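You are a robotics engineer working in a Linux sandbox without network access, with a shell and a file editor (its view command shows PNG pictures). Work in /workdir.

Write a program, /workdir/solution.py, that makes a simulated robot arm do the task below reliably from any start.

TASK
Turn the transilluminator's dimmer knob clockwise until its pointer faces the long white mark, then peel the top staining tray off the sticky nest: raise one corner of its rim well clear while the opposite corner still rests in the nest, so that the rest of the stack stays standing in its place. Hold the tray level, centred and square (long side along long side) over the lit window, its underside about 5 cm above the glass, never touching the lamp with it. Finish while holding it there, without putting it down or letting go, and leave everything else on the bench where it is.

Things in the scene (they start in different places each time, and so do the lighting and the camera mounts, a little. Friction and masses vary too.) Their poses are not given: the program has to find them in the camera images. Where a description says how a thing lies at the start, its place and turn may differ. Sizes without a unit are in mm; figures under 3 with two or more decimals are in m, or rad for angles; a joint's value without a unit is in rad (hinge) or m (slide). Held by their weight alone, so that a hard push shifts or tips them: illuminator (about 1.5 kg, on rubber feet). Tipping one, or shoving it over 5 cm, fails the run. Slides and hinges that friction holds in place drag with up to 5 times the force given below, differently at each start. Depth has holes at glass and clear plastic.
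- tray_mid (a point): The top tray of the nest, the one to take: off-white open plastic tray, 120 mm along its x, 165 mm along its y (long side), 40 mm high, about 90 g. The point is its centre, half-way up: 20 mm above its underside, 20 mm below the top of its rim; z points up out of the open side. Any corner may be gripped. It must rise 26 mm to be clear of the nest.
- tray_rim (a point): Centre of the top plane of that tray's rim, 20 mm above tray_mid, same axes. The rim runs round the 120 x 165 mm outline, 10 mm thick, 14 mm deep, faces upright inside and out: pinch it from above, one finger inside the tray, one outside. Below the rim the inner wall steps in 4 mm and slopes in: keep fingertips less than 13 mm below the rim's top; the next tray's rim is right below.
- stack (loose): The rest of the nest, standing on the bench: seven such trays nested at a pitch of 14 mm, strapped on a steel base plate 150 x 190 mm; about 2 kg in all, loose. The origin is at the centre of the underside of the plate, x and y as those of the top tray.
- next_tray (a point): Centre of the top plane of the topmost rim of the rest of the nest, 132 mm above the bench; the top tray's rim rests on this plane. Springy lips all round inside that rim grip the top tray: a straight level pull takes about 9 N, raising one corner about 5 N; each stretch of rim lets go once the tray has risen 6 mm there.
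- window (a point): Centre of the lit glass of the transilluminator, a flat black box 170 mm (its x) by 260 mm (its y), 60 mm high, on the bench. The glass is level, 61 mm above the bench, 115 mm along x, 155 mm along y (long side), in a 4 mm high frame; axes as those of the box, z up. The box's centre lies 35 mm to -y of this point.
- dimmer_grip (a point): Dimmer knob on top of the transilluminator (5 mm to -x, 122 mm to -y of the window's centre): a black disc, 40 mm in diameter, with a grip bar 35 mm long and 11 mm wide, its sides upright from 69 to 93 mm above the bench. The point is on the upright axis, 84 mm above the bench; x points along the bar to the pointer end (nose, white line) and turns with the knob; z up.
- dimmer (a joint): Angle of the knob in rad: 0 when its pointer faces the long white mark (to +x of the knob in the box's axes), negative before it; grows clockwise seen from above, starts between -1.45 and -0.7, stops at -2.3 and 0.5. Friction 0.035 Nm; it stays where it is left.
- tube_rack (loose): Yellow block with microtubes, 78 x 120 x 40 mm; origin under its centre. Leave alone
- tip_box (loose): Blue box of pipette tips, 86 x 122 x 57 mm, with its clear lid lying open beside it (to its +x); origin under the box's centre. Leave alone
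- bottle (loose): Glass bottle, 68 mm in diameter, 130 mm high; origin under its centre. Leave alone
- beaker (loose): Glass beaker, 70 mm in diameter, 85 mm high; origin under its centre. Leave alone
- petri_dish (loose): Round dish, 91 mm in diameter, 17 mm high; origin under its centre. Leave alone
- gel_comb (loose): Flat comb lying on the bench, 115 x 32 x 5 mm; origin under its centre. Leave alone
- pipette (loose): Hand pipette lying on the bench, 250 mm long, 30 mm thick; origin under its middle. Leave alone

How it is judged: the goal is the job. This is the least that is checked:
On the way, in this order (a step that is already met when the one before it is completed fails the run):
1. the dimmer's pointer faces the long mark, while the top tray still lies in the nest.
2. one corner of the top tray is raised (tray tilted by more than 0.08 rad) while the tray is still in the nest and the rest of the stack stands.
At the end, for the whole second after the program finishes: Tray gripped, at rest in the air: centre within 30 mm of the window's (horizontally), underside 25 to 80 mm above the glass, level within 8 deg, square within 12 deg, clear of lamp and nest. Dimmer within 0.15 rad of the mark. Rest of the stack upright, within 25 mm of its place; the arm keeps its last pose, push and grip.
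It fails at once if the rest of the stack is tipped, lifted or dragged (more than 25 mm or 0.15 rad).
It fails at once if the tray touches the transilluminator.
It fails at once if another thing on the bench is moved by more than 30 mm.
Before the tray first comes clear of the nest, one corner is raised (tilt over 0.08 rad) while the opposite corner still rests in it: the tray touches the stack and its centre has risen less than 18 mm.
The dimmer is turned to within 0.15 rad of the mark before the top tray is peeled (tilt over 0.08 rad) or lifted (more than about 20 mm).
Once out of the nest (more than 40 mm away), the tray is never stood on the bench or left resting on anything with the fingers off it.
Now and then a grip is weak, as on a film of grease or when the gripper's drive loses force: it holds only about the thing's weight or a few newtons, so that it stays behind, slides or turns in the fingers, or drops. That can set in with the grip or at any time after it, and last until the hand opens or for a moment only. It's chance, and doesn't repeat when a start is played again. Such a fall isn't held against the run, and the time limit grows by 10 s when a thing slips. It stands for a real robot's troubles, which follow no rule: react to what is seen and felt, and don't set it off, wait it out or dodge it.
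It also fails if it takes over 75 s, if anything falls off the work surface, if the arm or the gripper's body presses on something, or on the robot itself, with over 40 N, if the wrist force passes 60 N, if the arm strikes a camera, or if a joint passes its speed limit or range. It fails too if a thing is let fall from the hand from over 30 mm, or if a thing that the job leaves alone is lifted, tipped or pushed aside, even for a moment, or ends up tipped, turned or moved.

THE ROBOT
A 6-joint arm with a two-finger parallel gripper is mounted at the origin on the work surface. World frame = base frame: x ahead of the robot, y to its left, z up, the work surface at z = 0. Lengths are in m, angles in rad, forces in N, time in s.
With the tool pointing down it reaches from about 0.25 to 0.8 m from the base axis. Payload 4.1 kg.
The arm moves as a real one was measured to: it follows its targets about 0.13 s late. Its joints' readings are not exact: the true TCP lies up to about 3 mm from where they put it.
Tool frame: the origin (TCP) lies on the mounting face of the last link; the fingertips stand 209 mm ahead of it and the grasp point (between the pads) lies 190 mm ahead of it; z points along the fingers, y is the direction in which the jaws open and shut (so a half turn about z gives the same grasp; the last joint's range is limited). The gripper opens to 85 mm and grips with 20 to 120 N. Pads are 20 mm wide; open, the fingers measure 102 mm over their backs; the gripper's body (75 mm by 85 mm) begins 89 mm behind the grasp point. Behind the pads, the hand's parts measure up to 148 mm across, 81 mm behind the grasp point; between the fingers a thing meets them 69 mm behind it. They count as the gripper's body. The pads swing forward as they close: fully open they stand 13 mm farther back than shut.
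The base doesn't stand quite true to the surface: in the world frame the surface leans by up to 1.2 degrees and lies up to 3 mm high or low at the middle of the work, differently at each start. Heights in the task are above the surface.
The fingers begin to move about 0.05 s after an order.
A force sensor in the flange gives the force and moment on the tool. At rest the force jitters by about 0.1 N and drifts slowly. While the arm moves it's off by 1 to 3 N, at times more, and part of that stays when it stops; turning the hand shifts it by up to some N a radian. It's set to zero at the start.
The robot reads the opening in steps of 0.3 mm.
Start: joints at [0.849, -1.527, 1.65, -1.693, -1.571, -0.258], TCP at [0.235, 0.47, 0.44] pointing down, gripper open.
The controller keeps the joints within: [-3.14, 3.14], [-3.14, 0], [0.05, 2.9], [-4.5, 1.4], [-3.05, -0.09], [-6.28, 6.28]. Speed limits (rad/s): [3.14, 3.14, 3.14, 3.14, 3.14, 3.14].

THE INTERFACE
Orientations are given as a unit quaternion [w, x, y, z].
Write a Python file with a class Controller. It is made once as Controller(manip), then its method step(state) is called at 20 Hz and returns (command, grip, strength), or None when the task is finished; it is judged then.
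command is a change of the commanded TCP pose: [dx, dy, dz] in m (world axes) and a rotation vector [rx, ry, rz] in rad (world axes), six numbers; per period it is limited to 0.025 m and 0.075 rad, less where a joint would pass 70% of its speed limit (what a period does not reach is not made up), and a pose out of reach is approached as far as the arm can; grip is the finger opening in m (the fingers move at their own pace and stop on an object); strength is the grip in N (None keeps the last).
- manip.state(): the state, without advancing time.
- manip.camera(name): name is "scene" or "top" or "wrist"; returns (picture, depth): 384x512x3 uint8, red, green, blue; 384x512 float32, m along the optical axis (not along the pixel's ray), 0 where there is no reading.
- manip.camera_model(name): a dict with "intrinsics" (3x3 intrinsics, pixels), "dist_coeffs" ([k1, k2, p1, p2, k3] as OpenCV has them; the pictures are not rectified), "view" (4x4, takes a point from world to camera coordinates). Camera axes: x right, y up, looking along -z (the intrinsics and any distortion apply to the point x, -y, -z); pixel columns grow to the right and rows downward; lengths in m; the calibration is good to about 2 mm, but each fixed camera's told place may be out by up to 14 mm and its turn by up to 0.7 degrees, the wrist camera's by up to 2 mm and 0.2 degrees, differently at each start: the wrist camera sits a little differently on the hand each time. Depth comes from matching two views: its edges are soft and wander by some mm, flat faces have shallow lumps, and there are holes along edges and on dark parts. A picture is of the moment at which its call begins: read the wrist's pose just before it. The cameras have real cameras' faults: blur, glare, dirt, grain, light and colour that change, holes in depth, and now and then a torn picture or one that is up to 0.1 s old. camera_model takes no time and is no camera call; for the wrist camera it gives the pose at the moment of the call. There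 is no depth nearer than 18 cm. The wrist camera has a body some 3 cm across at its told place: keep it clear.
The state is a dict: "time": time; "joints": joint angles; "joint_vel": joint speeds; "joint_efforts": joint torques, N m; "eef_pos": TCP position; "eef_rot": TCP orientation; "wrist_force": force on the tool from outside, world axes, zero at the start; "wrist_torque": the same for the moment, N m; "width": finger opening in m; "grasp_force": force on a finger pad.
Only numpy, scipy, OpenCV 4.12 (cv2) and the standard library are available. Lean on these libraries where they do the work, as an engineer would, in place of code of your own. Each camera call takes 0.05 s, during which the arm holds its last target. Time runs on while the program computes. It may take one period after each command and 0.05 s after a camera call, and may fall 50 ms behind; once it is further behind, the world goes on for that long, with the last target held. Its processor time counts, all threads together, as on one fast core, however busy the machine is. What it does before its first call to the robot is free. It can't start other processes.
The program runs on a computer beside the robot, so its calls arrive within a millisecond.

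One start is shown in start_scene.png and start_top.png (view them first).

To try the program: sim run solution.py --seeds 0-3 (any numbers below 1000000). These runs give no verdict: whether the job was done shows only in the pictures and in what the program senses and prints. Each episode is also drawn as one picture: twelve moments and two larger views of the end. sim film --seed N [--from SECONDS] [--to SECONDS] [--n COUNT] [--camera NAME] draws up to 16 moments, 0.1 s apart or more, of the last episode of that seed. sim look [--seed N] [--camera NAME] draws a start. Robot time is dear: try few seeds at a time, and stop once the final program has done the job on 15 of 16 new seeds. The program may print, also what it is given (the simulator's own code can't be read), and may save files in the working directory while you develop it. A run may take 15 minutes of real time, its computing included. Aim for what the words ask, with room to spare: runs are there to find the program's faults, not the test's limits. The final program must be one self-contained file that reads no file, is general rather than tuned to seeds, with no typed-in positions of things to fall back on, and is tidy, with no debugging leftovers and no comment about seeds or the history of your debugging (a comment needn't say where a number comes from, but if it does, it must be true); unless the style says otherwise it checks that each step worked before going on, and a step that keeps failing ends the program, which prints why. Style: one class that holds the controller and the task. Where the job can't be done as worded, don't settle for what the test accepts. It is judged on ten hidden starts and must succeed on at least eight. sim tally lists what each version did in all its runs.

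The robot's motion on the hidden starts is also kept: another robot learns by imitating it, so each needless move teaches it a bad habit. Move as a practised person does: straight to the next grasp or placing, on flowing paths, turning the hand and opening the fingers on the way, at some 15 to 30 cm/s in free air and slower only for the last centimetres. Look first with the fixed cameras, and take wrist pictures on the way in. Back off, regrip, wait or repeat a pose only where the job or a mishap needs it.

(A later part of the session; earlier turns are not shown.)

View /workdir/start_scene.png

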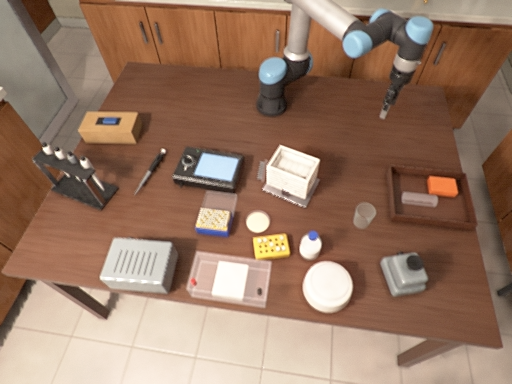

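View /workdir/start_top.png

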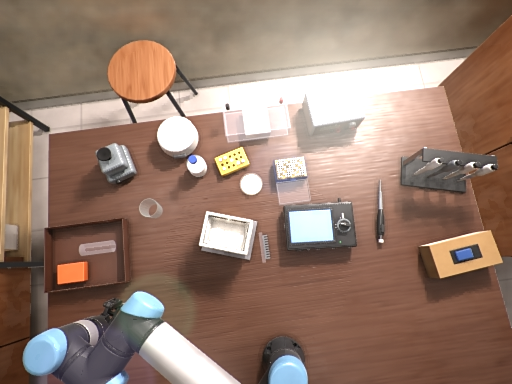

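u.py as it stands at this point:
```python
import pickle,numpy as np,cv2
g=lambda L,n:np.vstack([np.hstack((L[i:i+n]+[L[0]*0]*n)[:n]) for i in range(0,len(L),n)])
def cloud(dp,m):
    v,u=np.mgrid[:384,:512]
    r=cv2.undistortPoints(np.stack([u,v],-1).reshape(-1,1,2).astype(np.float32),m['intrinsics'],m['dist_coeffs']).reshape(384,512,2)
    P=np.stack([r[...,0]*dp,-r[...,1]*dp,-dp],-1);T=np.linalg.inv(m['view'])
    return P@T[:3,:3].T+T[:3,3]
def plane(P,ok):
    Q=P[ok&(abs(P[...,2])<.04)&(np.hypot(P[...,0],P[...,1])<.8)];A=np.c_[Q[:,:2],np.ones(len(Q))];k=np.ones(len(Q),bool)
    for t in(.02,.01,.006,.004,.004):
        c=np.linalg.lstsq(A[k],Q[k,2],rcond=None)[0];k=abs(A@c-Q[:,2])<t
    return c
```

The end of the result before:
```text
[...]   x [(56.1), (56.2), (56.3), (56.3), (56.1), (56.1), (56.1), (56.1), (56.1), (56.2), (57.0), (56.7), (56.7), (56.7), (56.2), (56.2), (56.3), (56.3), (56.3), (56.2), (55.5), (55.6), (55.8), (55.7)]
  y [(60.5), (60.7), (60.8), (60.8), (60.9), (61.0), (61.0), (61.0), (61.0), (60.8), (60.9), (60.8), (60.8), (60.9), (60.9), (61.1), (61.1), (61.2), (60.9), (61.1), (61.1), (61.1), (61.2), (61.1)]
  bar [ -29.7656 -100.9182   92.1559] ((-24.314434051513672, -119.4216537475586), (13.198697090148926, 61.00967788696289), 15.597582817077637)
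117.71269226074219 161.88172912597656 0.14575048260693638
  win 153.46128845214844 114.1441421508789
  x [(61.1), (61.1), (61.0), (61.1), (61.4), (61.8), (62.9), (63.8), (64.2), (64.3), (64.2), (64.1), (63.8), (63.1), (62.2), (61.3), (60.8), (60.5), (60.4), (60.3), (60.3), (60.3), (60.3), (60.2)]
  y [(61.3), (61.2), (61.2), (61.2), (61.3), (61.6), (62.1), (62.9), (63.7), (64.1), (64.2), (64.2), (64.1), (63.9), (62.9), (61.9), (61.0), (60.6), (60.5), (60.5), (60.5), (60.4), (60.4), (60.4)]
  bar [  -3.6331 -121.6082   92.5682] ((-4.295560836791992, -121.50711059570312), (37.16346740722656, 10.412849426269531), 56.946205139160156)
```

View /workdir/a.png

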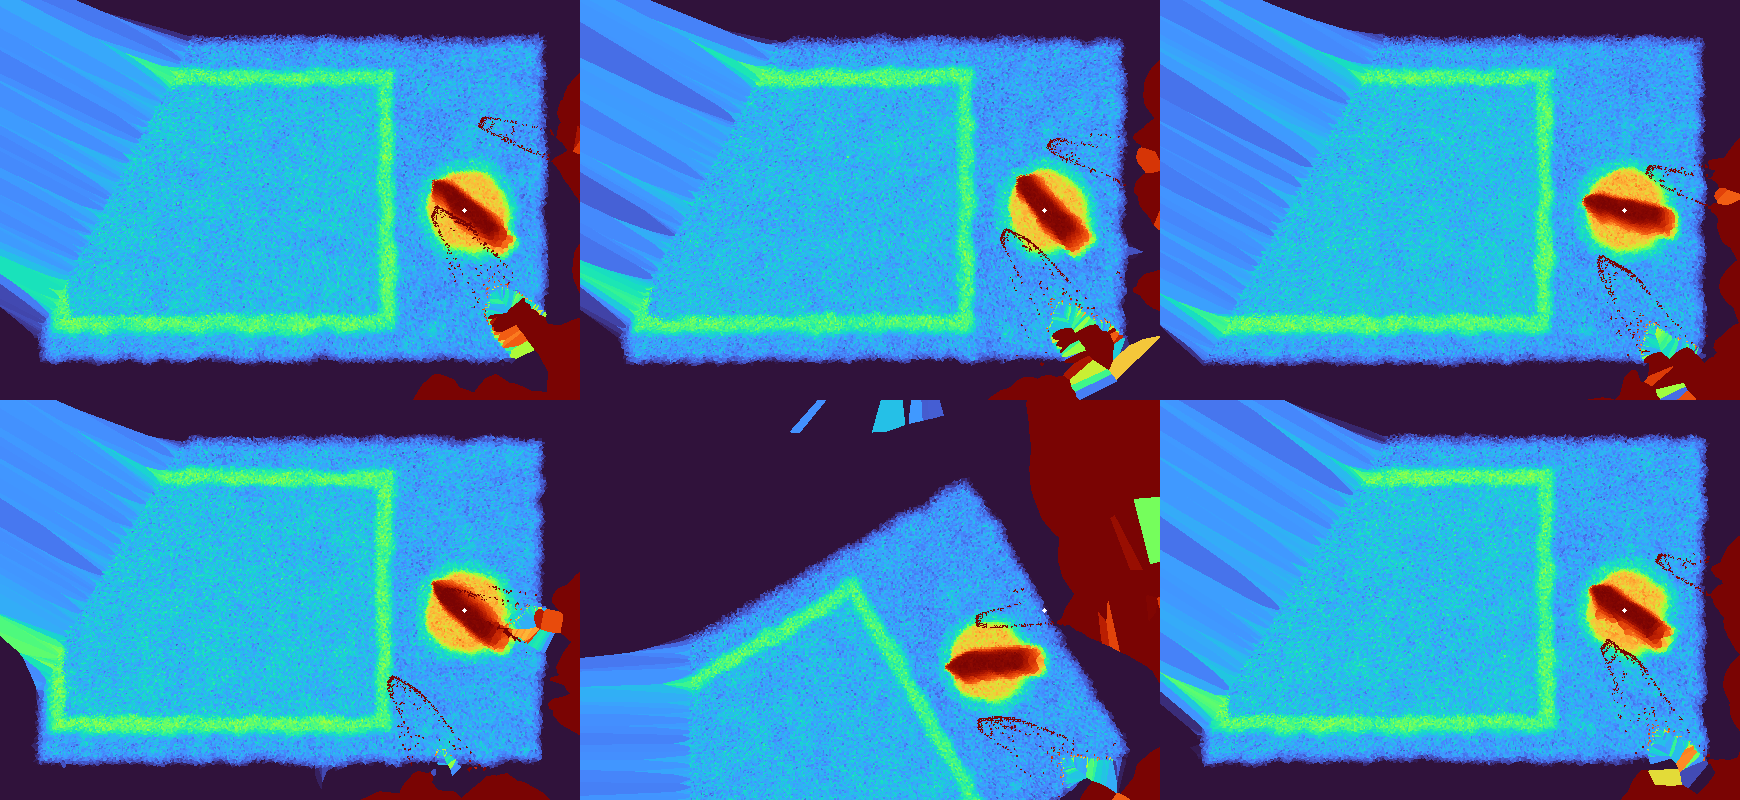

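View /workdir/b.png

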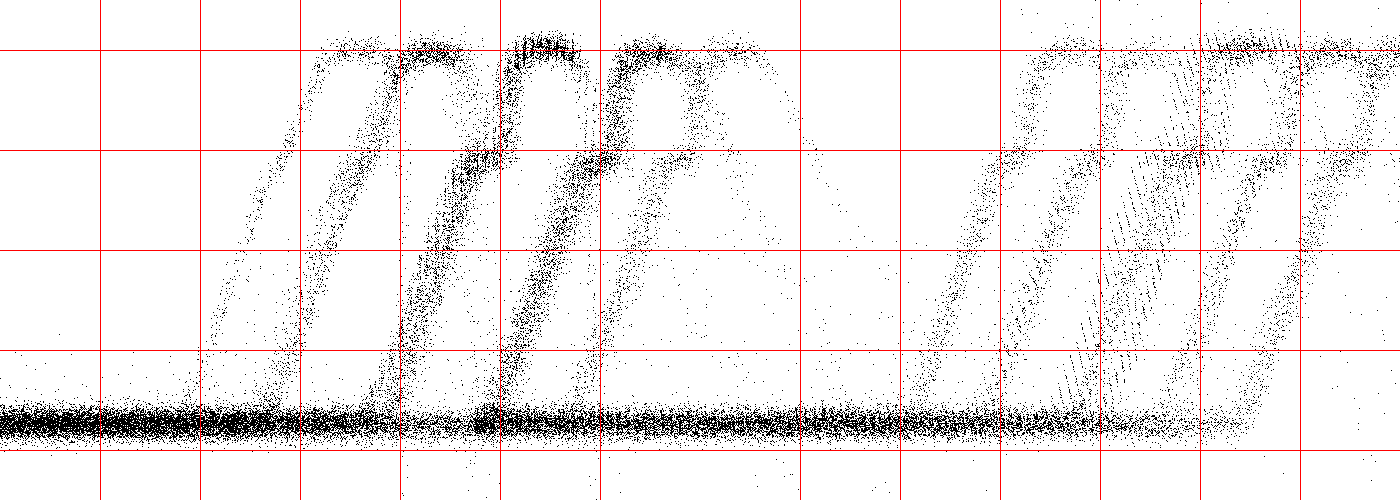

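```bash
cd /workdir; cat > solution.py <<'E'
"""Set the transilluminator's dimmer, peel the top tray off its nest and hold it over the window."""
import cv2
import numpy as np
from scipy.optimize import least_squares
from scipy.spatial.transform import Rotation
from scipy.special import expit

cv2.setNumThreads(1)

# Robot (m, rad, s, N)
PERIOD = 0.05
LAG = 0.13
TIP = np.array([0.0, 0.0, 0.209])            # fingertips in the tool frame
MAX_SHIFT, MAX_TURN, MAX_JOINT = 0.024, 0.072, 0.10   # per period
SPEED, SLOW, TURN_RATE = 0.26, 0.07, 1.1
REACH = (0.30, 0.74)

# Lamp, in the frame of its window
BOX_HALF = np.array([0.085, 0.130])
BOX_CENTRE = np.array([0.0, -0.035, 0.0])
GLASS_HALF = np.array([0.0575, 0.0775])
GLASS_HEIGHT = 0.061
FRAME_WIDTH = 0.0085
KNOB = np.array([-0.005, -0.122, 0.0])
BAR_TOP, BAR_WIDTH = 0.032, 0.011
DIMMER_START = -1.07                         # middle of the range it starts in

# Tray, in the frame of its rim's top
TRAY_HALF = np.array([0.060, 0.0825])
TRAY_HEIGHT, RIM_WIDTH, RIM_DEPTH, FLOOR_DEPTH = 0.040, 0.010, 0.014, 0.0373
NEST_HEIGHT = 0.146
# Section as seen from above: (distance outside the outline, height)
TRAY_SECTION = np.array([[0.0, -RIM_DEPTH], [0.0, 0.0], [-RIM_WIDTH, 0.0], [-RIM_WIDTH, -0.011],
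                         [-0.0135, -0.012], [-0.022, -FLOOR_DEPTH], [-0.07, -FLOOR_DEPTH]])

# Choices
OPENING = 0.042
KNOB_GRIP, TRAY_GRIP = 50.0, 80.0
KNOB_BITE, RIM_BITE = 0.017, 0.010           # fingertips below the top of the bar, of the rim
CORNER_GAP = 0.029                           # from the tray's end to the middle of the pads
PEEL_TILT = 0.155
HOLD_GAP = 0.050
ATTEMPTS = 4

UP = np.array([0.0, 0.0, 1.0])
DOWNWARD = Rotation.from_euler("x", np.pi)


class Mishap(Exception):
    """A step did not work; it may be tried again."""


class Failure(Exception):
    """The job cannot go on."""


class Controller:
    """The task is a generator that yields once a period. It starts strokes, smooth moves of the
    fingertips that add up where they overlap, and step() turns their sum into commands.
    A pose is a pair (position, Rotation)."""

    def __init__(self, manip):
        self.manip = manip
        self.rays = {}
        self.state = manip.state()
        self.clock = 0.0
        self.sent = self.origin = self.goal = self.hand()
        self.strokes = []
        self.opening, self.strength = self.state["width"], KNOB_GRIP
        self.task = self.do_job()

    def step(self, state):
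        previous, self.state = self.state["time"], state
        try:
            next(self.task)
        except StopIteration:
            return None
        except Failure as reason:
            print(f"Stopped: {reason}")
            return None
        self.state = self.manip.state()
        self.clock += np.clip(self.state["time"] - previous, PERIOD, 2 * PERIOD)
        return self.command(), self.opening, self.strength

    # ------------------------------------------------------------------ the job

    def do_job(self):
        yield from self.retry("finding the lamp and the nest", self.survey)
        yield from self.retry("setting the dimmer", self.set_dimmer)
        yield from self.retry("taking the tray to the window", self.present_tray)
        print("Done: the tray is held over the window.")

    @staticmethod
    def retry(name, action):
        for attempt in range(ATTEMPTS):
            try:
                return (yield from action(attempt > 0))
            except Mishap as reason:
                print(f"Mishap while {name}: {reason}")
                yield
        raise Failure(f"{name} failed {ATTEMPTS} times")

    def survey(self, again):
        """Rough places of the lamp and the nest from a fixed camera."""
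        points, _ = self.cloud("wrist", 3)
        self.level, self.bench = self.fit_bench(points)
        points, grey = self.cloud("top", 1)
        level, bench = self.fit_bench(points)
        local = level.inv().apply(points - bench)
        area = np.array([[0.15, -0.65], [0.85, 0.65]])
        yaws = np.radians(np.arange(-90, 90, 6))
        lamp_score, box, lamp_yaw = self.match(local, area, yaws, self.lamp_pattern())
        nest_score, rim, nest_yaw = self.match(local, area, yaws, self.tray_pattern(NEST_HEIGHT))
        if min(lamp_score, nest_score) < 0.55:
            raise Mishap("they do not show in the top camera")
        top = (Rotation.from_euler("z", -lamp_yaw).apply(local - box))
        on_box = (self.outside(top, BOX_HALF) < -0.02) & (abs(top[:, 2] - GLASS_HEIGHT) < 0.015)
        if grey[on_box & (top[:, 1] > 0.05)].mean() < grey[on_box & (top[:, 1] < -0.05)].mean():
            lamp_yaw += np.pi
        turn = self.level * Rotation.from_euler("z", lamp_yaw)
        self.lamp = (self.above_bench(level.apply(box), GLASS_HEIGHT) - turn.apply(BOX_CENTRE), turn)
        self.tray = (self.above_bench(level.apply(rim), NEST_HEIGHT),
                     self.level * Rotation.from_euler("z", nest_yaw))
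        self.dimmer = DIMMER_START
        return
        yield

    def set_dimmer(self, again):
        sightings = []

        def look():
            seen = self.see_lamp()
            if seen is not None:
                sightings.append(seen)
                self.lamp = self.middle([pose for pose, _ in sightings[-3:]])
                self.dimmer = np.median([angle for _, angle in sightings[-3:]])
            return seen is not None

        yield from self.approach(lambda: self.knob_grasp(self.dimmer), look, KNOB_BITE, 0.105)
        yield from self.close_on(BAR_WIDTH, KNOB_GRIP)
        yield from self.until(self.stroke(*self.knob_grasp(0.0), ramp=0.35) + LAG)
        self.opening = OPENING
        yield from self.wait_for(lambda: self.state["width"] > BAR_WIDTH + 0.008, 1.0)
        start = self.clock
        self.rise(NEST_HEIGHT + 0.08)
        yield from self.until(start + 0.3)
        for _ in range(4):
            seen = self.see_lamp()
            if seen is not None:
                self.dimmer = seen[1]
                if abs(self.dimmer) < 0.08:
                    return
            yield
        raise Mishap(f"the pointer was last seen {self.dimmer:.2f} rad from the mark")

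    def present_tray(self, again):
        sightings = []
        self.choose_corner()

        def look():
            seen = self.see_tray()
            if seen is not None:
                sightings.append(seen)
                self.tray = self.middle(sightings[-3:])
            return seen is not None

        yield from self.approach(self.rim_grasp, look, RIM_BITE, 0.09)
        yield from self.close_on(RIM_WIDTH, TRAY_GRIP)
        self.held = self.relative(self.hand(), self.tray)
        yield from self.peel()
        yield from self.carry()

    def peel(self):
        """Swing the gripped corner up about the underside of the opposite one."""
        pivot = self.place(self.tray, np.r_[-self.corner * TRAY_HALF, -RIM_DEPTH])
        diagonal = np.r_[self.corner * TRAY_HALF, 0.0] / np.linalg.norm(TRAY_HALF)
        axis = self.tray[1].apply(np.cross(diagonal, UP))
        end = self.swing(pivot, PEEL_TILT * axis, 1.0)
        yield from self.until(end, self.check_grip)
        self.see_held_tray()
        if self.tilt(self.tray) < 0.11:
            raise Mishap("the corner did not come up")

    def carry(self):
        position, turn = self.tray
        flat = self.level * Rotation.from_euler("z", self.yaw(turn))
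        height = NEST_HEIGHT + 0.065
        end = self.stroke(*self.hand_for((self.above_bench(position, height), flat)), speed=0.12)
        yield from self.until(end - 0.3, self.check_grip)
        self.see_held_tray()
        target = self.hold_pose()
        end = self.stroke(*self.hand_for((self.above_bench(target[0], height), target[1])), ramp=0.6)
        yield from self.until(end - 0.6, self.check_grip)
        for _ in range(ATTEMPTS):
            self.see_held_tray()
            end = self.stroke(*self.hand_for(target), speed=0.12)
            yield from self.until(end + LAG + 0.1, self.check_grip)
            self.see_held_tray()
            shift, turn = self.relative(target, self.tray)
            if np.linalg.norm(shift) < 0.008 and turn.magnitude() < 0.05:
                return
        raise Failure("the tray keeps moving in the fingers")

    # ------------------------------------------------------------------ grasps

    def knob_grasp(self, dimmer):
        turn = self.lamp[1] * Rotation.from_euler("z", -dimmer) * DOWNWARD
        return self.place(self.lamp, KNOB + (BAR_TOP - KNOB_BITE) * UP), turn

    def rim_grasp(self):
        """Astride a long side next to the chosen corner, with the camera over the tray."""
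        spot = np.r_[self.corner * (TRAY_HALF - [RIM_WIDTH / 2, CORNER_GAP]), -RIM_BITE]
        turn = self.tray[1] * Rotation.from_euler("z", -self.corner[1] * np.pi / 2) * DOWNWARD
        return self.place(self.tray, spot), turn

    def choose_corner(self):
        """The corner with the least travel and turning that keeps the arm within easy reach."""
        options = []
        for corner in ((1, 1), (1, -1), (-1, 1), (-1, -1)):
            self.corner = np.array(corner)
            grasp = self.rim_grasp()
            self.held = self.relative(grasp, self.tray)
            path = [self.goal, grasp, self.hand_for(self.hold_pose())]
            cost = 0.0
            for a, b in zip(path, path[1:]):
                radius = np.linalg.norm(b[0][:2])
                cost += np.linalg.norm(b[0] - a[0]) + 0.3 * (b[1] * a[1].inv()).magnitude()
                cost += 10 * abs(radius - np.clip(radius, *REACH))
            options.append((cost, corner))
        self.corner = np.array(min(options)[1])

    def hold_pose(self):
        """The tray's pose over the window, whichever way round is nearer."""
        half_turns = np.round((self.yaw(self.tray[1]) - self.yaw(self.lamp[1])) / np.pi)
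        return (self.place(self.lamp, (HOLD_GAP + TRAY_HEIGHT) * UP),
                self.lamp[1] * Rotation.from_euler("z", half_turns * np.pi))

    def hand_for(self, tray):
        turn = tray[1] * self.held[1].inv()
        return tray[0] - turn.apply(self.held[0]), turn

    def approach(self, grasp, look, bite, standoff):
        """Fly in over a grasp and sink onto it, steering by wrist pictures on the way."""
        def backed(distance):
            position, turn = grasp()
            return position - distance * turn.apply(UP), turn

        self.opening = OPENING
        end = self.stroke(*backed(standoff))
        yield from self.until(end - 0.25)
        look()
        end = self.stroke(*backed(bite + 0.012), speed=0.13, ramp=0.35)
        seen = 0
        for moment in (0.45, 0.25, 0.05):
            yield from self.until(end - moment)
            seen += look()
            self.stroke(*backed(bite + 0.012), ramp=0.15)
        for _ in range(4):
            if seen >= 2:
                break
            yield
            seen += look()
            yield from self.until(self.stroke(*backed(bite + 0.012), ramp=0.2))
        if seen < 2:
            raise Mishap("the wrist camera does not see the place to grip")
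        force = self.state["wrist_force"]

        def check_free():
            if (self.state["wrist_force"] - force)[2] > 10.0:
                raise Mishap("the fingers met something on the way down")

        yield from self.until(self.stroke(*grasp(), speed=SLOW, ramp=0.2) + LAG / 2, check_free)

    def close_on(self, thickness, strength):
        self.opening, self.strength = 0.0, strength
        widths = [np.inf, np.inf]
        deadline = self.clock + 2.0
        while self.clock < deadline:
            yield
            widths.append(self.state["width"])
            if widths[-1] < thickness + 0.012 and widths[-2] - widths[-1] < 0.0005:
                break
        if abs(widths[-1] - thickness) > 0.003:
            raise Mishap(f"the fingers closed to {1000 * widths[-1]:.1f} mm")
        self.unloaded = self.state["wrist_force"]

    def check_grip(self):
        if self.state["width"] < RIM_WIDTH / 2:
            raise Mishap("the tray slipped out of the fingers")

    # ------------------------------------------------------------------ motion

    def hand(self):
        """Measured pose of the fingertips."""
        state = self.manip.state()
        turn = Rotation.from_quat(state["eef_rot"], scalar_first=True)
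        return state["eef_pos"] + turn.apply(TIP), turn

    def stroke(self, position, turn, speed=SPEED, ramp=0.45):
        """Start a straight move on from the last goal; returns the time at which it ends."""
        shift, spin = position - self.goal[0], (turn * self.goal[1].inv()).as_rotvec()
        cruise = max(np.linalg.norm(shift) / speed, np.linalg.norm(spin) / TURN_RATE, 1e-3)
        ramp = min(ramp, max(0.1, np.sqrt(cruise * ramp)))
        return self.add_stroke(shift, spin, np.zeros(3), max(cruise, ramp) + ramp, ramp)

    def swing(self, pivot, spin, duration):
        """Start a turn about a fixed point; returns the time at which it ends."""
        return self.add_stroke(np.zeros(3), spin, self.goal[0] - pivot, duration, 0.3 * duration)

    def rise(self, height):
        position, turn = self.goal
        return self.stroke(position + max(0.0, height - self.height(position)) * UP, turn)

    def add_stroke(self, shift, spin, lever, duration, ramp):
        stroke = (self.clock, duration, ramp, shift, spin, lever)
        self.strokes.append(stroke)
        self.goal = self.advance(self.goal, stroke, np.inf)
        return self.clock + duration

    @staticmethod
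    def advance(pose, stroke, time):
        """Apply as much of a stroke as is done at a time; its speed has sine-shaped ramps."""
        start, duration, ramp, shift, spin, lever = stroke

        def run(t):
            rising = np.clip(t, 0.0, ramp)
            return (rising - ramp / np.pi * np.sin(np.pi * rising / ramp)) / 2 + max(t - ramp, 0.0)

        t = min(time - start, duration)
        share = (run(t) - run(t - duration + ramp)) / (duration - ramp)
        turn = Rotation.from_rotvec(share * spin)
        return pose[0] + share * shift + turn.apply(lever) - lever, turn * pose[1]

    def command(self):
        """The next change of the TCP, kept small enough for the arm to make all of it."""
        while self.strokes and sum(self.strokes[0][:2]) <= self.clock:
            self.origin = self.advance(self.origin, self.strokes.pop(0), np.inf)
        pose = self.origin
        for stroke in self.strokes:
            pose = self.advance(pose, stroke, self.clock)
        tcp = self.place(self.sent, -TIP)
        shift, spin = self.place(pose, -TIP) - tcp, (pose[1] * self.sent[1].inv()).as_rotvec()
        last_joint = spin[2] - np.cross(tcp, shift)[2] / (tcp[:2] @ tcp[:2])
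        excess = max(1.0, np.linalg.norm(shift) / MAX_SHIFT, np.linalg.norm(spin) / MAX_TURN,
                     abs(last_joint) / MAX_JOINT)
        shift, spin = shift / excess, spin / excess
        turn = Rotation.from_rotvec(spin) * self.sent[1]
        self.sent = tcp + shift + turn.apply(TIP), turn
        return np.r_[shift, spin]

    def until(self, time, check=None):
        while self.clock < time - PERIOD / 2:
            yield
            if check:
                check()

    def wait_for(self, condition, timeout):
        deadline = self.clock + timeout
        while not condition() and self.clock < deadline:
            yield

    # ------------------------------------------------------------------ seeing

    def cloud(self, camera, stride):
        """World points and their brightness, without the smeared readings along depth edges."""
        model = self.manip.camera_model(camera)
        picture, depth = self.manip.camera(camera)
        if (camera, stride) not in self.rays:
            rows, columns = np.mgrid[:depth.shape[0]:stride, :depth.shape[1]:stride]
            pixels = np.dstack([columns, rows]).reshape(-1, 1, 2).astype(np.float32)
            x, y = cv2.undistortPoints(pixels, model["intrinsics"], model["dist_coeffs"])[:, 0].T
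            self.rays[camera, stride] = np.c_[x, -y, -np.ones_like(x)]
        kernel = np.ones((3, 3), np.uint8)
        spread = cv2.dilate(depth, kernel) - cv2.erode(np.where(depth > 0, depth, np.inf), kernel)
        good = ((depth > 0) & (spread < 0.04 * depth))[::stride, ::stride].ravel()
        local = self.rays[camera, stride][good] * depth[::stride, ::stride].reshape(-1, 1)[good]
        frame = np.linalg.inv(model["view"])
        return local @ frame[:3, :3].T + frame[:3, 3], picture[::stride, ::stride, 1].ravel()[good]

    def fit_bench(self, points):
        """The bench's lean and a point on it."""
        near = (abs(points[:, 2]) < 0.04) & (np.linalg.norm(points[:, :2], axis=1) < 0.8)
        if near.sum() < 500:
            raise Mishap("the bench does not show")
        points = self.thin(points[near], 4000)
        design = np.c_[points[:, :2], np.ones(len(points))]
        keep = np.ones(len(points), bool)
        for band in (0.02, 0.01, 0.006, 0.004, 0.004):
            plane = np.linalg.lstsq(design[keep], points[keep, 2], rcond=None)[0]
            keep = abs(design @ plane - points[:, 2]) < band
        return Rotation.from_rotvec([plane[1], -plane[0], 0.0]), plane[2] * UP

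    @staticmethod
    def lamp_pattern():
        """Layers of (lowest, highest, half sizes, bands); a band is (from, to, weight), measured
        outward from the outline."""
        return [(GLASS_HEIGHT - 0.013, GLASS_HEIGHT + 0.015, BOX_HALF, [(-1, 0, 1), (0, 0.02, -1)])]

    @staticmethod
    def tray_pattern(rim):
        return [(rim - 0.021, rim + 0.02, TRAY_HALF,
                 [(-0.012, 0, 0.5), (0.005, 0.02, -0.5), (-1, -0.025, -0.5)]),
                (rim - 0.05, rim - 0.021, TRAY_HALF, [(-1, -0.025, 0.5)])]

    def match(self, points, area, yaws, pattern, cell=0.005):
        """Best (score, centre, yaw) of a pattern on the height map of points in the bench's frame."""
        shape = np.ceil((area[1] - area[0]) / cell).astype(int)
        cells = np.round((points[:, :2] - area[0]) / cell).astype(int)
        inside = ((cells >= 0) & (cells < shape)).all(axis=1)
        heights = np.full(shape, -1.0)
        np.maximum.at(heights, tuple(cells[inside].T), points[inside, 2])
        radius = int((np.linalg.norm(pattern[0][2]) + 0.02) / cell)
        grid = np.mgrid[-radius:radius + 1, -radius:radius + 1].transpose(1, 2, 0) * cell
        best = (-np.inf, None, None)
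        for yaw in yaws:
            turned = grid @ Rotation.from_euler("z", yaw).as_matrix()[:2, :2]
            score = 0.0
            for low, high, half, bands in pattern:
                distance = self.outside(turned, half)
                kernel = 0.0
                for inner, outer, weight in bands:
                    band = (distance > inner) & (distance <= outer)
                    kernel = kernel + weight * band / band.sum()
                layer = ((heights > low) & (heights < high)).astype(np.float32)
                score = score + cv2.filter2D(layer, -1, kernel, borderType=cv2.BORDER_CONSTANT)
            peak = np.unravel_index(score.argmax(), score.shape)
            if score[peak] > best[0]:
                best = (score[peak], np.r_[area[0] + np.array(peak) * cell, 0.0], yaw)
        return best

    def see_lamp(self):
        """(window pose, dimmer angle) from a wrist picture, or None. The raised frame round the
        glass gives the pose, the top of the bar the angle."""
        points, _ = self.cloud("wrist", 2)
        local = self.lamp[1].inv().apply(points - self.lamp[0])
        on_box = (self.outside(local - BOX_CENTRE, BOX_HALF) < 0) & (abs(local[:, 2]) < 0.025)
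        if on_box.sum() < 1000:
            return None
        height = np.median(local[on_box, 2]) * UP
        local -= height
        bar = local[abs(local[:, 2] - BAR_TOP) < 0.004]
        bar = bar[np.linalg.norm((bar - KNOB)[:, :2], axis=1) < 0.055]
        if len(bar) < 25:
            return None

        def in_window(x, points):
            return (points - KNOB - x[:3]) @ Rotation.from_euler("z", x[3]).as_matrix() + KNOB

        def misfit(x, points, softness):
            q = in_window(x, points)
            edge = self.outside(q, GLASS_HALF)
            frame = 0.0035 * expit(edge / softness) - 0.0042 * expit((edge - FRAME_WIDTH) / softness)
            return q[:, 2] - frame

        x = np.r_[np.median(bar - KNOB, axis=0)[:2], 0.0, 0.0]
        for softness, margin in ((0.003, 0.014), (0.001, 0.009)):
            q = in_window(x, local)
            near = (abs(self.outside(q, GLASS_HALF) - FRAME_WIDTH / 2) < margin) & (abs(q[:, 2] - 0.002) < 0.005)
            if near.sum() < 400:
                return None
            fit = least_squares(misfit, x, x_scale=[1, 1, 1, 10], method="lm", max_nfev=40,
                                ftol=1e-3, args=(self.thin(local[near], 1500), softness))
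            x = fit.x
        bar = (in_window(x, bar) - KNOB)[:, :2]
        bar = bar[np.linalg.norm(bar, axis=1) < 0.024]
        if len(bar) < 25 or np.std(fit.fun) > 0.0011:
            return None
        across, along = np.linalg.eigh(bar.T @ bar)[1].T
        if abs(np.mean(bar @ across)) > 0.003 or np.ptp(bar @ along) < 0.02:
            return None
        angle = (-np.arctan2(along[1], along[0]) + 2.3) % np.pi - 2.3
        turn = Rotation.from_euler("z", x[3])
        origin = height + KNOB + x[:3] - turn.apply(KNOB)
        return (self.place(self.lamp, origin), self.lamp[1] * turn), angle

    def see_tray(self):
        """Pose of the lying tray from a wrist picture, or None."""
        points, _ = self.cloud("wrist", 2)
        local = self.tray[1].inv().apply(points - self.tray[0])
        area = np.array([[-0.13, -0.15], [0.13, 0.15]])
        _, centre, yaw = self.match(local, area, (-0.08, 0.0, 0.08), self.tray_pattern(0.0))
        guess = self.place(self.tray, centre), self.tray[1] * Rotation.from_euler("z", yaw)
        return self.fit_tray(points, guess)

    def see_held_tray(self):
        """Update where the tray sits in the hand."""
        hand = self.hand()
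        guess = self.place(hand, self.held[0]), hand[1] * self.held[1]
        seen = self.fit_tray(self.cloud("wrist", 2)[0], guess)
        if seen is None:
            raise Mishap("the tray does not show in the hand")
        self.tray, self.held = seen, self.relative(hand, seen)

    def fit_tray(self, points, guess):
        """Fit the tray's shape to points, starting from a guess; None if it does not fit."""
        local = guess[1].inv().apply(points - guess[0])
        local = local[(self.outside(local, TRAY_HALF) < 0.008) & (abs(local[:, 2] + 0.018) < 0.035)]
        if len(local) < 600:
            return None
        local = self.thin(local, 900)
        starts, edges = TRAY_SECTION[:-1], np.diff(TRAY_SECTION, axis=0)

        def misfit(x):
            q = (local - x[:3]) @ Rotation.from_rotvec(x[3:]).as_matrix()
            out = self.outside(q, TRAY_HALF) - starts[:, :1]
            up = q[:, 2] - starts[:, 1:]
            along = np.clip((out * edges[:, :1] + up * edges[:, 1:]) / (edges ** 2).sum(1)[:, None], 0, 1)
            return np.hypot(out - along * edges[:, :1], up - along * edges[:, 1:]).min(axis=0)

        fit = least_squares(misfit, np.zeros(6), x_scale=[0.005] * 3 + [0.05] * 3, loss="soft_l1",
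                            f_scale=0.0015, max_nfev=15, ftol=3e-3)
        self.quality = np.mean(fit.fun < 0.002), fit.nfev
        if np.mean(fit.fun < 0.002) < 0.75:
            return None
        return self.place(guess, fit.x[:3]), guess[1] * Rotation.from_rotvec(fit.x[3:])

    # ------------------------------------------------------------------ geometry

    @staticmethod
    def place(pose, point):
        return pose[0] + pose[1].apply(point)

    @staticmethod
    def relative(frame, pose):
        return frame[1].inv().apply(pose[0] - frame[0]), frame[1].inv() * pose[1]

    @staticmethod
    def middle(poses):
        """Median position and mean orientation, so that one stale picture does no harm."""
        return (np.median([position for position, _ in poses], axis=0),
                Rotation.concatenate([turn for _, turn in poses]).mean())

    @staticmethod
    def outside(points, half):
        """How far points lie outside a centred rectangle."""
        return np.maximum(abs(points[..., 0]) - half[0], abs(points[..., 1]) - half[1])

    @staticmethod
    def thin(points, count):
        return points[np.linspace(0, len(points) - 1, min(count, len(points))).astype(int)]

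    @staticmethod
    def yaw(turn):
        x, y, _ = turn.apply([1.0, 0.0, 0.0])
        return np.arctan2(y, x)

    def height(self, point):
        return (point - self.bench) @ self.level.apply(UP)

    def above_bench(self, point, height):
        return point + (height - self.height(point)) * UP

    def tilt(self, pose):
        return np.arccos(min(1.0, pose[1].apply(UP) @ self.level.apply(UP)))
E
cat > off.py <<'E'
from u import *
import glob,time,solution as S
from scipy.spatial.transform import Rotation as Rot
np.set_printoptions(precision=1,suppress=True,linewidth=170)
class M:
    def state(s):return s.st
    def camera_model(s,n):return s.m
    def camera(s,n):return s.pic
for f in sorted(glob.glob('fly/*')):
    log,pics,info=pickle.load(open(f,'rb'));m=M();m.st=log[0][0];c=S.Controller(m);print(f)
    for i,(tag,im,dp,mod,st) in enumerate(pics):
        m.st,m.m,m.pic=st,mod,(im,dp)
        if i==0:c.level,c.bench=c.fit_bench(c.cloud('wrist',3)[0])
        x,y,a=info['lamp'];R=c.level*Rot.from_euler('z',a);c.lamp=(c.above_bench(np.array([x,y,0]),.061)-R.apply(S.BOX_CENTRE),R)
        x,y,a=info['nest'];R=c.level*Rot.from_euler('z',a);c.tray=(c.above_bench(np.array([x,y,0]),.146),R)
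        t=time.process_time()
        if i<6 or 16<i<22:continue
        if tag[0]=='k':
            r=c.see_lamp();o=r and (c.place(r[0],S.KNOB)*1000,round(np.degrees(c.yaw(r[0][1])),1),round(np.degrees(r[1]),1))
        else:
            r=c.see_tray();o=r and (r[0]*1000,np.degrees(r[1].as_euler('xyz')),np.array(c.quality)*[100,1])
        print('  ',tag,*(o or ['-']),'ms',round((time.process_time()-t)*1000))
E
OMP_NUM_THREADS=1 OPENBLAS_NUM_THREADS=1 python3 off.py
```

```text
fly/f-230.pkl
   k1 [ 604.6 -314.2   59.3] 7.5 -58.8 ms 21
   k2 [ 605.2 -313.9   59.4] 7.8 -61.7 ms 15
   k2 [ 604.9 -314.    59.3] 7.7 -59.8 ms 13
   k2 [ 604.7 -314.    59.4] 7.6 -58.2 ms 12
   k2 [ 604.7 -313.7   59.5] 7.6 -56.3 ms 13
   k2 [ 604.9 -313.9   59.6] 7.6 -57.3 ms 12
   k3 - ms 12
   k3 - ms 13
   k5 [ 603.8 -311.7   59.6] 7.7 -55.6 ms 11
   k5 [ 603.9 -311.7   59.6] 7.8 -55.4 ms 11
   t1 - ms 7
   t1 [443.  348.2 152.3] [ 0.5 -0.2  1.4] [97.1  4. ] ms 14
   t2 [443.7 348.4 152.5] [ 0.6 -0.4  1.5] [97.1  4. ] ms 14
   t2 [443.5 348.6 152.4] [ 0.6 -0.3  1.8] [97.7  4. ] ms 13
   t2 [443.4 348.5 148.3] [ 0.5 -0.3  1.4] [98.9  6. ] ms 16
   t2 [443.5 348.6 144.9] [ 0.7 -0.2  1.7] [98.4  7. ] ms 16
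   t2 [443.3 348.7 152.7] [ 0.6 -0.4  1.8] [98.1  5. ] ms 14
   t3 [443.2 348.3 152.6] [ 0.6 -0.4  1.9] [98.2  4. ] ms 13
   t3 [443.  348.5 152.7] [ 0.5 -0.3  1.7] [98.9  5. ] ms 15
fly/f200.pkl
   k1 [530.8 113.2  60.5] 13.8 -49.8 ms 18
   k2 [532.4 112.8  60.1] 14.2 -48.8 ms 13
   k2 [531.1 113.6  60.4] 14.1 -50.0 ms 13
   k2 [530.6 113.5  60.5] 13.8 -49.1 ms 13
   k2 [530.3 113.4  60.3] 13.7 -48.8 ms 13
   k2 [530.8 113.6  60.4] 14.0 -49.7 ms 13
   k3 [530.7 113.6  60.5] 13.9 -48.5 ms 13
   k3 [530.6 113.6  60.5] 13.8 -48.0 ms 13
   k5 [528.5 115.6  60.4] 13.9 -48.5 ms 13
   k5 [528.3 115.5  60.4] 13.8 -45.9 ms 13
   t1 - ms 21
   t1 [ 456.1 -248.7  140.2] [  0.4   0.6 -53. ] [96.3  5. ] ms 15
   t2 [ 456.5 -249.1  140.2] [  0.5   0.4 -52.8] [95.9  5. ] ms 15
   t2 [ 456.1 -248.7  140.1] [  0.5   0.4 -53.1] [98.1  6. ] ms 16
   t2 [ 456.3 -248.7  140.1] [  0.5   0.5 -52.7] [97.8  6. ] ms 16
   t2 [ 456.2 -248.7  140.2] [  0.5   0.5 -52.5] [96.6  7. ] ms 17
   t2 [ 456.3 -248.6  140.2] [  0.5   0.5 -52.9] [97.8  6. ] ms 16
   t3 [ 456.3 -248.6  140.3] [  0.6   0.4 -53. ] [98.2  5. ] ms 15
   t3 [ 456.2 -248.6  140.2] [  0.5   0.3 -52.7] [97.4  5. ] ms 15
fly/f215.pkl
   k1 [552.1 134.7  61.4] -15.5 -41.4 ms 16
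   k2 [552.8 134.3  61.4] -15.3 -43.1 ms 10
   k2 [552.7 134.4  61.3] -15.3 -41.5 ms 9
   k2 [552.3 134.5  61.3] -15.5 -41.4 ms 10
   k2 [552.  134.8  61.2] -15.7 -40.5 ms 10
   k2 [551.9 134.7  61.2] -15.7 -40.5 ms 12
   k3 [552.2 135.   61.3] -15.6 -40.6 ms 11
   k3 [552.  134.9  61.3] -15.6 -40.3 ms 10
   k5 [551.8 134.2  61.2] -15.6 -38.3 ms 10
   k5 [552.1 134.   61.2] -15.4 -38.4 ms 8
   t1 - ms 7
   t1 [ 423.6 -260.5  140. ] [  0.9   0.4 -13. ] [96.2  4. ] ms 12
   t2 [ 423.5 -261.5  139.8] [  0.9   0.4 -12.6] [97.3  4. ] ms 12
   t2 [ 423.9 -260.3  140. ] [  0.8   0.4 -13. ] [96.1  4. ] ms 12
   t2 [ 423.8 -260.4  139.9] [  0.9   0.3 -12.6] [97.1  4. ] ms 12
   t2 [ 423.8 -260.2  139.9] [  0.7   0.4 -12.7] [97.7  4. ] ms 12
   t2 [ 423.8 -260.3  139.8] [  0.7   0.3 -12.8] [98.1  4. ] ms 12
   t3 [ 423.9 -260.3  139.8] [  0.7   0.4 -12.7] [97.  4.] ms 12
   t3 [ 423.9 -260.3  139.8] [  0.8   0.4 -12.9] [97.4  5. ] ms 13
fly/f235.pkl
   k1 [544.6 156.1  65.2] 10.6 -79.3 ms 15
   k2 [545.2 155.4  65. ] 10.6 -79.4 ms 9
   k2 [544.4 156.   65.2] 10.6 -76.6 ms 9
   k2 [544.6 156.1  65.2] 10.6 -75.7 ms 10
   k2 [544.4 156.2  65.3] 10.6 -76.1 ms 9
   k2 [544.6 156.1  65.3] 10.7 -78.4 ms 9
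   k3 [544.6 156.1  65.4] 10.6 -78.1 ms 11
   k3 [544.8 156.1  65.4] 10.7 -79.4 ms 9
   k5 [543.4 157.1  65.4] 10.7 -78.3 ms 11
   k5 [544.1 157.   65.4] 10.9 -78.8 ms 10
   t1 - ms 7
   t1 [ 524.6 -317.8  149.2] [-0.1  1.1 -1.5] [97.4  4. ] ms 13
   t2 [ 524.8 -317.6  149.1] [-0.   0.9 -1.2] [97.2  5. ] ms 14
   t2 [ 524.8 -317.9  145.2] [-0.1  0.9 -1.1] [97.8  5. ] ms 14
   t2 [ 524.7 -317.6  144.8] [-0.1  0.9 -1.4] [96.7  5. ] ms 14
   t2 [ 524.9 -317.8  141.5] [-0.1  0.9 -1.1] [97.6  7. ] ms 15
   t2 [ 524.8 -317.4  149.2] [ 0.   1.  -1.2] [96.8  4. ] ms 13
   t3 [ 524.9 -317.4  149.3] [-0.   0.9 -1.3] [96.7  5. ] ms 14
   t3 [ 524.9 -317.3  149.2] [-0.1  1.  -1.4] [97.9  5. ] ms 14
fly/f240.pkl
   k1 [420.1 135.9  62.7] -2.9 -50.3 ms 21
   k2 [420.5 134.8  62.3] -3.0 -49.7 ms 14
   k2 [419.7 136.   62.6] -2.9 -49.2 ms 14
   k2 [420.  136.   62.7] -2.8 -49.3 ms 14
   k2 [420.  136.   62.8] -2.7 -48.5 ms 11
   k2 [420.  136.1  58.9] -2.8 -48.3 ms 11
   k3 [420.1 136.   63.1] -2.7 -49.5 ms 11
   k3 [419.9 136.1  63. ] -2.8 -48.7 ms 10
   k5 [420.3 139.   63. ] -2.9 -47.4 ms 12
   k5 [420.3 139.1  63. ] -2.9 -45.1 ms 10
   t1 - ms 7
   t1 [628.5 -56.1 144.4] [ -1.1  -0.  -74.7] [97.3  4. ] ms 13
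   t2 [628.4 -56.1 144.4] [ -0.9   0.2 -74.7] [96.7  5. ] ms 17
   t2 [628.4 -56.1 140.6] [ -1.1   0.2 -75. ] [97.2  5. ] ms 16
   t2 [628.5 -56.  144.4] [ -1.1  -0.  -74.6] [97.  5.] ms 14
   t2 [628.3 -56.  144.5] [ -1.2   0.1 -74.9] [98.2  5. ] ms 14
   t2 [628.4 -56.  144.6] [ -1.1   0.  -74.6] [98.4  4. ] ms 13
   t3 [628.4 -56.  144.7] [ -1.    0.1 -74.6] [96.4  5. ] ms 14
   t3 [628.3 -55.9 144.7] [ -1.    0.1 -74.8] [97.8  5. ] ms 14
fly/f275.pkl
   k1 [578.5 185.7  65.2] 11.6 -65.9 ms 16
   k2 [571.2 191.6  66. ] 11.2 -63.0 ms 11
   k2 [570.7 191.7  66. ] 11.0 -64.1 ms 14
   k2 [571.4 191.7  65.9] 11.3 -63.7 ms 12
   k2 [570.9 191.6  65.8] 11.1 -60.9 ms 12
   k2 [570.9 191.7  65.7] 11.1 -61.4 ms 13
   k3 [571.3 191.8  65.4] 11.3 -63.4 ms 12
   k3 [571.2 191.8  65.8] 11.2 -62.2 ms 12
   k5 [570.5 193.1  65.8] 11.2 -62.5 ms 10
   k5 [570.5 193.2  65.9] 11.2 -61.0 ms 10
   t1 - ms 8
   t1 [ 602.1 -358.9  142.4] [  0.4   0.8 -90.2] [97.1  5. ] ms 14
   t2 [ 601.6 -358.9  142.4] [  0.4   0.8 -89.9] [95.6  7. ] ms 16
   t2 [ 601.7 -359.2  138.7] [  0.4   0.7 -90.1] [96.9  6. ] ms 14
   t2 [ 601.6 -358.8  142.1] [  0.4   0.8 -89.8] [97.7  5. ] ms 13
   t2 [ 601.9 -358.9  142.1] [  0.4   0.7 -90.1] [97.3  6. ] ms 15
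   t2 [ 601.8 -358.8  142. ] [  0.3   0.8 -90.4] [97.4  5. ] ms 14
   t3 [ 602.  -358.8  142.1] [  0.3   0.7 -89.9] [97.3  5. ] ms 14
   t3 [ 601.8 -358.8  142.1] [  0.3   0.8 -90.2] [97.9  5. ] ms 14
fly/f290.pkl
   k1 [417.7 210.9  55. ] -11.6 -59.9 ms 17
   k2 [413.4 217.   55.5] -11.4 -54.2 ms 9
   k2 [413.1 217.3  55.9] -11.3 -55.4 ms 10
   k2 [412.9 217.2  51.3] -11.4 -56.0 ms 10
   k2 [412.6 217.4  55.9] -11.5 -57.1 ms 10
   k2 [412.7 217.5  56. ] -11.5 -56.7 ms 11
   k3 [412.8 217.7  56.1] -11.5 -56.5 ms 10
   k3 [412.9 217.4  56.1] -11.4 -55.3 ms 9
   k5 [413.2 218.5  56.2] -11.4 -56.7 ms 12
   k5 [413.3 218.3  56.1] -11.3 -57.0 ms 11
   t1 - ms 7
   t1 [ 490.4 -321.2  139.7] [-0.8 -0.6 68.7] [97.8  5. ] ms 14
   t2 [ 490.3 -313.1  139.2] [-0.8 -0.7 68.8] [96.9  5. ] ms 14
   t2 [ 490.2 -312.   139.3] [-0.9 -0.5 68.9] [97.4  5. ] ms 14
   t2 [ 490.2 -311.9  139.4] [-0.8 -0.6 69. ] [97.7  5. ] ms 14
   t2 [ 490.1 -311.8  139.4] [-0.9 -0.7 68.7] [98.4  5. ] ms 14
   t2 [ 490.2 -311.9  139.4] [-0.9 -0.7 68.8] [97.4  4. ] ms 13
   t3 [ 490.4 -312.   139.6] [-0.8 -0.7 69. ] [97.1  5. ] ms 14
   t3 [ 490.3 -311.9  139.6] [-0.9 -0.6 68.6] [97.9  4. ] ms 13
```

```bash
cd /workdir; cat > v.py <<'E'
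from u import *
import glob,time,solution as S
from scipy.spatial.transform import Rotation as Rot
np.set_printoptions(precision=1,suppress=True,linewidth=170)
class M:
    def state(s):return s.st
    def camera_model(s,n):return s.m
    def camera(s,n):return s.pic
L=[]
for f in sorted(glob.glob('fly/*')):
    log,pics,info=pickle.load(open(f,'rb'));m=M();m.st=log[0][0];c=S.Controller(m);print(f)
    I=np.full((300,700,3),255,np.uint8);O=[];K={}
    for i,(tag,im,dp,mod,st) in enumerate(pics):
        m.st,m.m,m.pic=st,mod,(im,dp)
        if i==0:c.level,c.bench=c.fit_bench(c.cloud('wrist',3)[0])
        x,y,a=info['lamp'];R=c.level*Rot.from_euler('z',a);c.lamp=(c.above_bench(np.array([x,y,0]),.061)-R.apply(S.BOX_CENTRE),R)
        if tag in('k2','k5'):
            r=c.see_lamp()
            if r:K[tag]=(c.place(r[0],S.KNOB),c.hand()[1].as_matrix())
        if abs(st['width']-.045)>.001 or tag=='t3':continue
        h=c.hand();P=h[1].inv().apply(c.cloud('wrist',1)[0]-h[0])*1000;P=P[(P[:,2]<8)&(abs(P[:,1])<45)&(abs(P[:,0])<25)]
        for p in P[::2]:
            cv2.circle(I,(int(200+p[1]*5),int(150+p[2]*5)),0,(0,0,0));cv2.circle(I,(int(550+p[0]*5),int(150+p[2]*5)),0,(0,0,255) if p[1]>0 else (255,0,0))
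        l,r=P[P[:,1]<0],P[P[:,1]>0]
        fr=lambda p:p[p[:,0]>np.percentile(p[:,0],50)]
        O.append([np.median(fr(l)[:,0]),np.median(fr(r)[:,0]),np.median(fr(l)[:,1]),np.median(fr(r)[:,1]),np.percentile(l[:,2],97),np.percentile(r[:,2],97),len(l),len(r)])
    O=np.array(O);mu=O.mean(0);print(mu,O.std(0),'ymid',round((mu[2]+mu[3])/2,1),'x',round((mu[0]+mu[1])/2,1))
    A=(K['k2'][1]-K['k5'][1])[:2,:2];print('  e from turn',np.linalg.solve(A,(K['k2'][0]-K['k5'][0])[:2])*1000)
    cv2.line(I,(0,150),(700,150),(0,200,0));cv2.line(I,(200,0),(200,300),(0,200,0));cv2.line(I,(550,0),(550,300),(0,200,0));L.append(I[40:200])
cv2.imwrite('a.png',g(L,2))
E
python3 v.py
```

View /workdir/a.png

```text
fly/f-230.pkl
[  7.8   7.5 -24.7  25.8  -9.4  -9.1 146.4  76. ] [ 0.2  0.3  0.4  0.3  1.5  1.5 16.4  8.8] ymid 0.5 x 7.6
  e from turn [-2.3 -0.5]
fly/f200.pkl
[  7.5   7.5 -24.3  26.1  -9.6  -7.2 137.7  85.1] [ 0.2  0.2  0.3  0.4  1.6  3.  17.2 12.3] ymid 0.9 x 7.5
  e from turn [-3.   0.4]
fly/f215.pkl
[ 10.2  10.6 -24.6  26.   -8.7  -7.8 134.9  78.3] [ 0.2  0.2  0.4  0.3  1.5  2.5 12.7 11.8] ymid 0.7 x 10.4
  e from turn [ 0.8 -0. ]
fly/f235.pkl
[  8.5   9.  -24.1  26.6 -10.   -7.4 127.4  66.3] [ 0.2  0.2  0.4  0.3  1.7  3.  35.2 11.6] ymid 1.3 x 8.7
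  e from turn [-1.  -0.2]
fly/f240.pkl
[  7.9   7.6 -26.4  24.5  -8.5  -6.8 139.   93.9] [ 0.2  0.1  0.3  0.4  2.8  2.7 15.6 11.6] ymid -0.9 x 7.8
  e from turn [-2.5 -1.5]
fly/f275.pkl
[  8.3   8.9 -25.7  25.3  -9.9  -7.2 152.8  84.1] [ 0.2  0.2  0.4  0.5  2.   2.7 38.9 20.5] ymid -0.2 x 8.6
  e from turn [-1.3 -0.7]
fly/f290.pkl
[  8.6   9.3 -25.3  25.8  -8.2  -7.4 150.1  83. ] [ 0.2  0.2  0.3  0.3  2.2  2.4 12.8 11.7] ymid 0.2 x 9.0
  e from turn [-0.5 -0.8]
```

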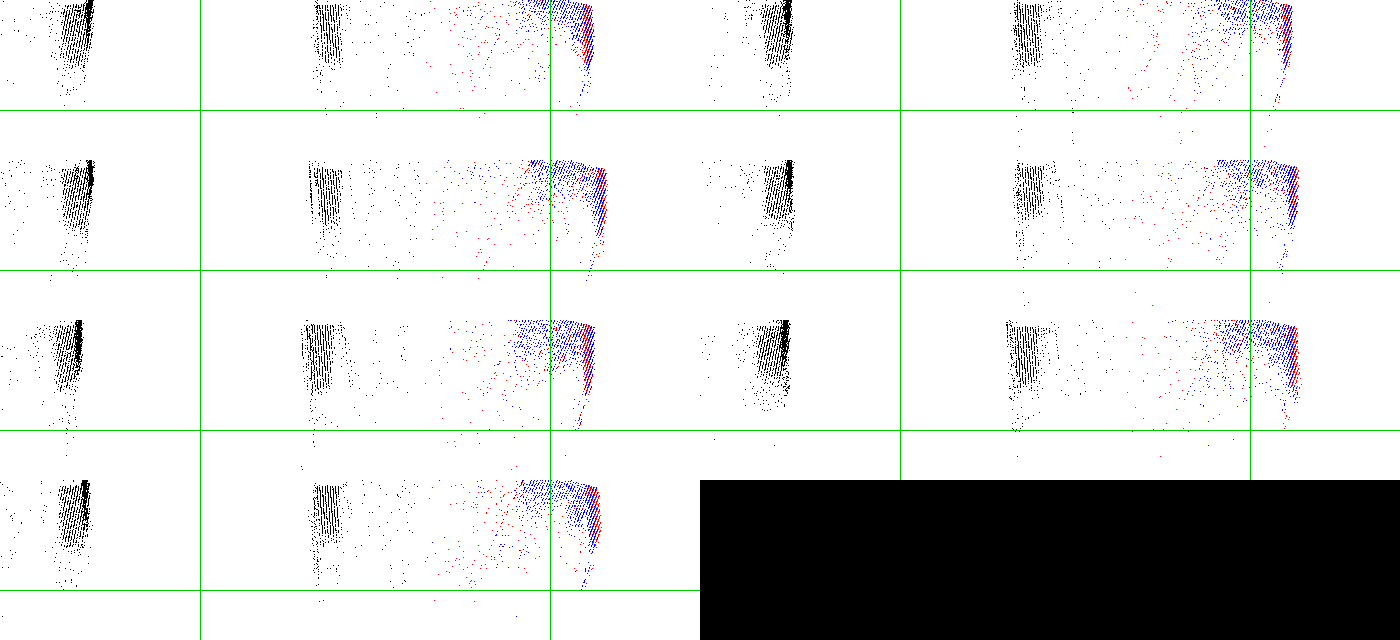

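```bash
cd /workdir; cat > v.py <<'E'
from u import *
import glob,time,solution as S
np.set_printoptions(precision=1,suppress=True,linewidth=170)
class M:
    def state(s):return s.st
    def camera_model(s,n):return s.m
    def camera(s,n):return s.pic
for i,n in zip((2,3,5,6,1,7,0),('-2.3 -.5','-3 .4','.8 0','-1 -.2','-2.5 -1.5','-1.3 -.7','-.5 -.8')):
    d=pickle.load(open(f'data/s{i}.pkl','rb'));m=M();m.st=d['st'];m.m=d['wrist_m'];c=S.Controller(m);O=[]
    for m.pic in d['wrist']:
        h=c.hand();P=h[1].inv().apply(c.cloud('wrist',1)[0]-h[0])*1000;P=P[(P[:,2]<-13)&(abs(abs(P[:,1])-46)<10)&(abs(P[:,0]-10)<8)]
        l,r=P[P[:,1]<0],P[P[:,1]>0]
        fr=lambda p:np.median(p[p[:,0]>=np.median(p[:,0])],0)
        O+=[*((fr(l)+fr(r))/2)[:2],len(l),len(r)]
    print(n.ljust(10),np.array(O))
E
python3 v.py
```

```text
-2.3 -.5   [ 7.6  1.1 21.   7.   7.9  1.1 24.  10.   7.5  1.4 24.  16. ]
-3 .4      [ 7.3  0.2 23.  12.   7.5  0.5 29.  16.   7.3  0.9 26.  21. ]
.8 0       [ 6.6 -3.  16.   7.   8.3  1.1 11.   3.   8.6 -1.5 15.   6. ]
-1 -.2     [ 9.9  1.  25.   6.   9.1  1.4 25.  20.   9.8  1.  27.   7. ]
-2.5 -1.5  [ 7.5 -0.6 20.   9.   6.7 -0.7 14.   5.   7.5 -0.2 21.   6. ]
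-1.3 -.7   [ 8.5  0.8  5.   9.   7.2  1.5  8.   8.   7.2 -2.9  8.   6. ]
-.5 -.8    [ 8.7  0.5 12.  13.   8.7  0.7 19.  11.   8.9 -0.9 20.  14. ]
```

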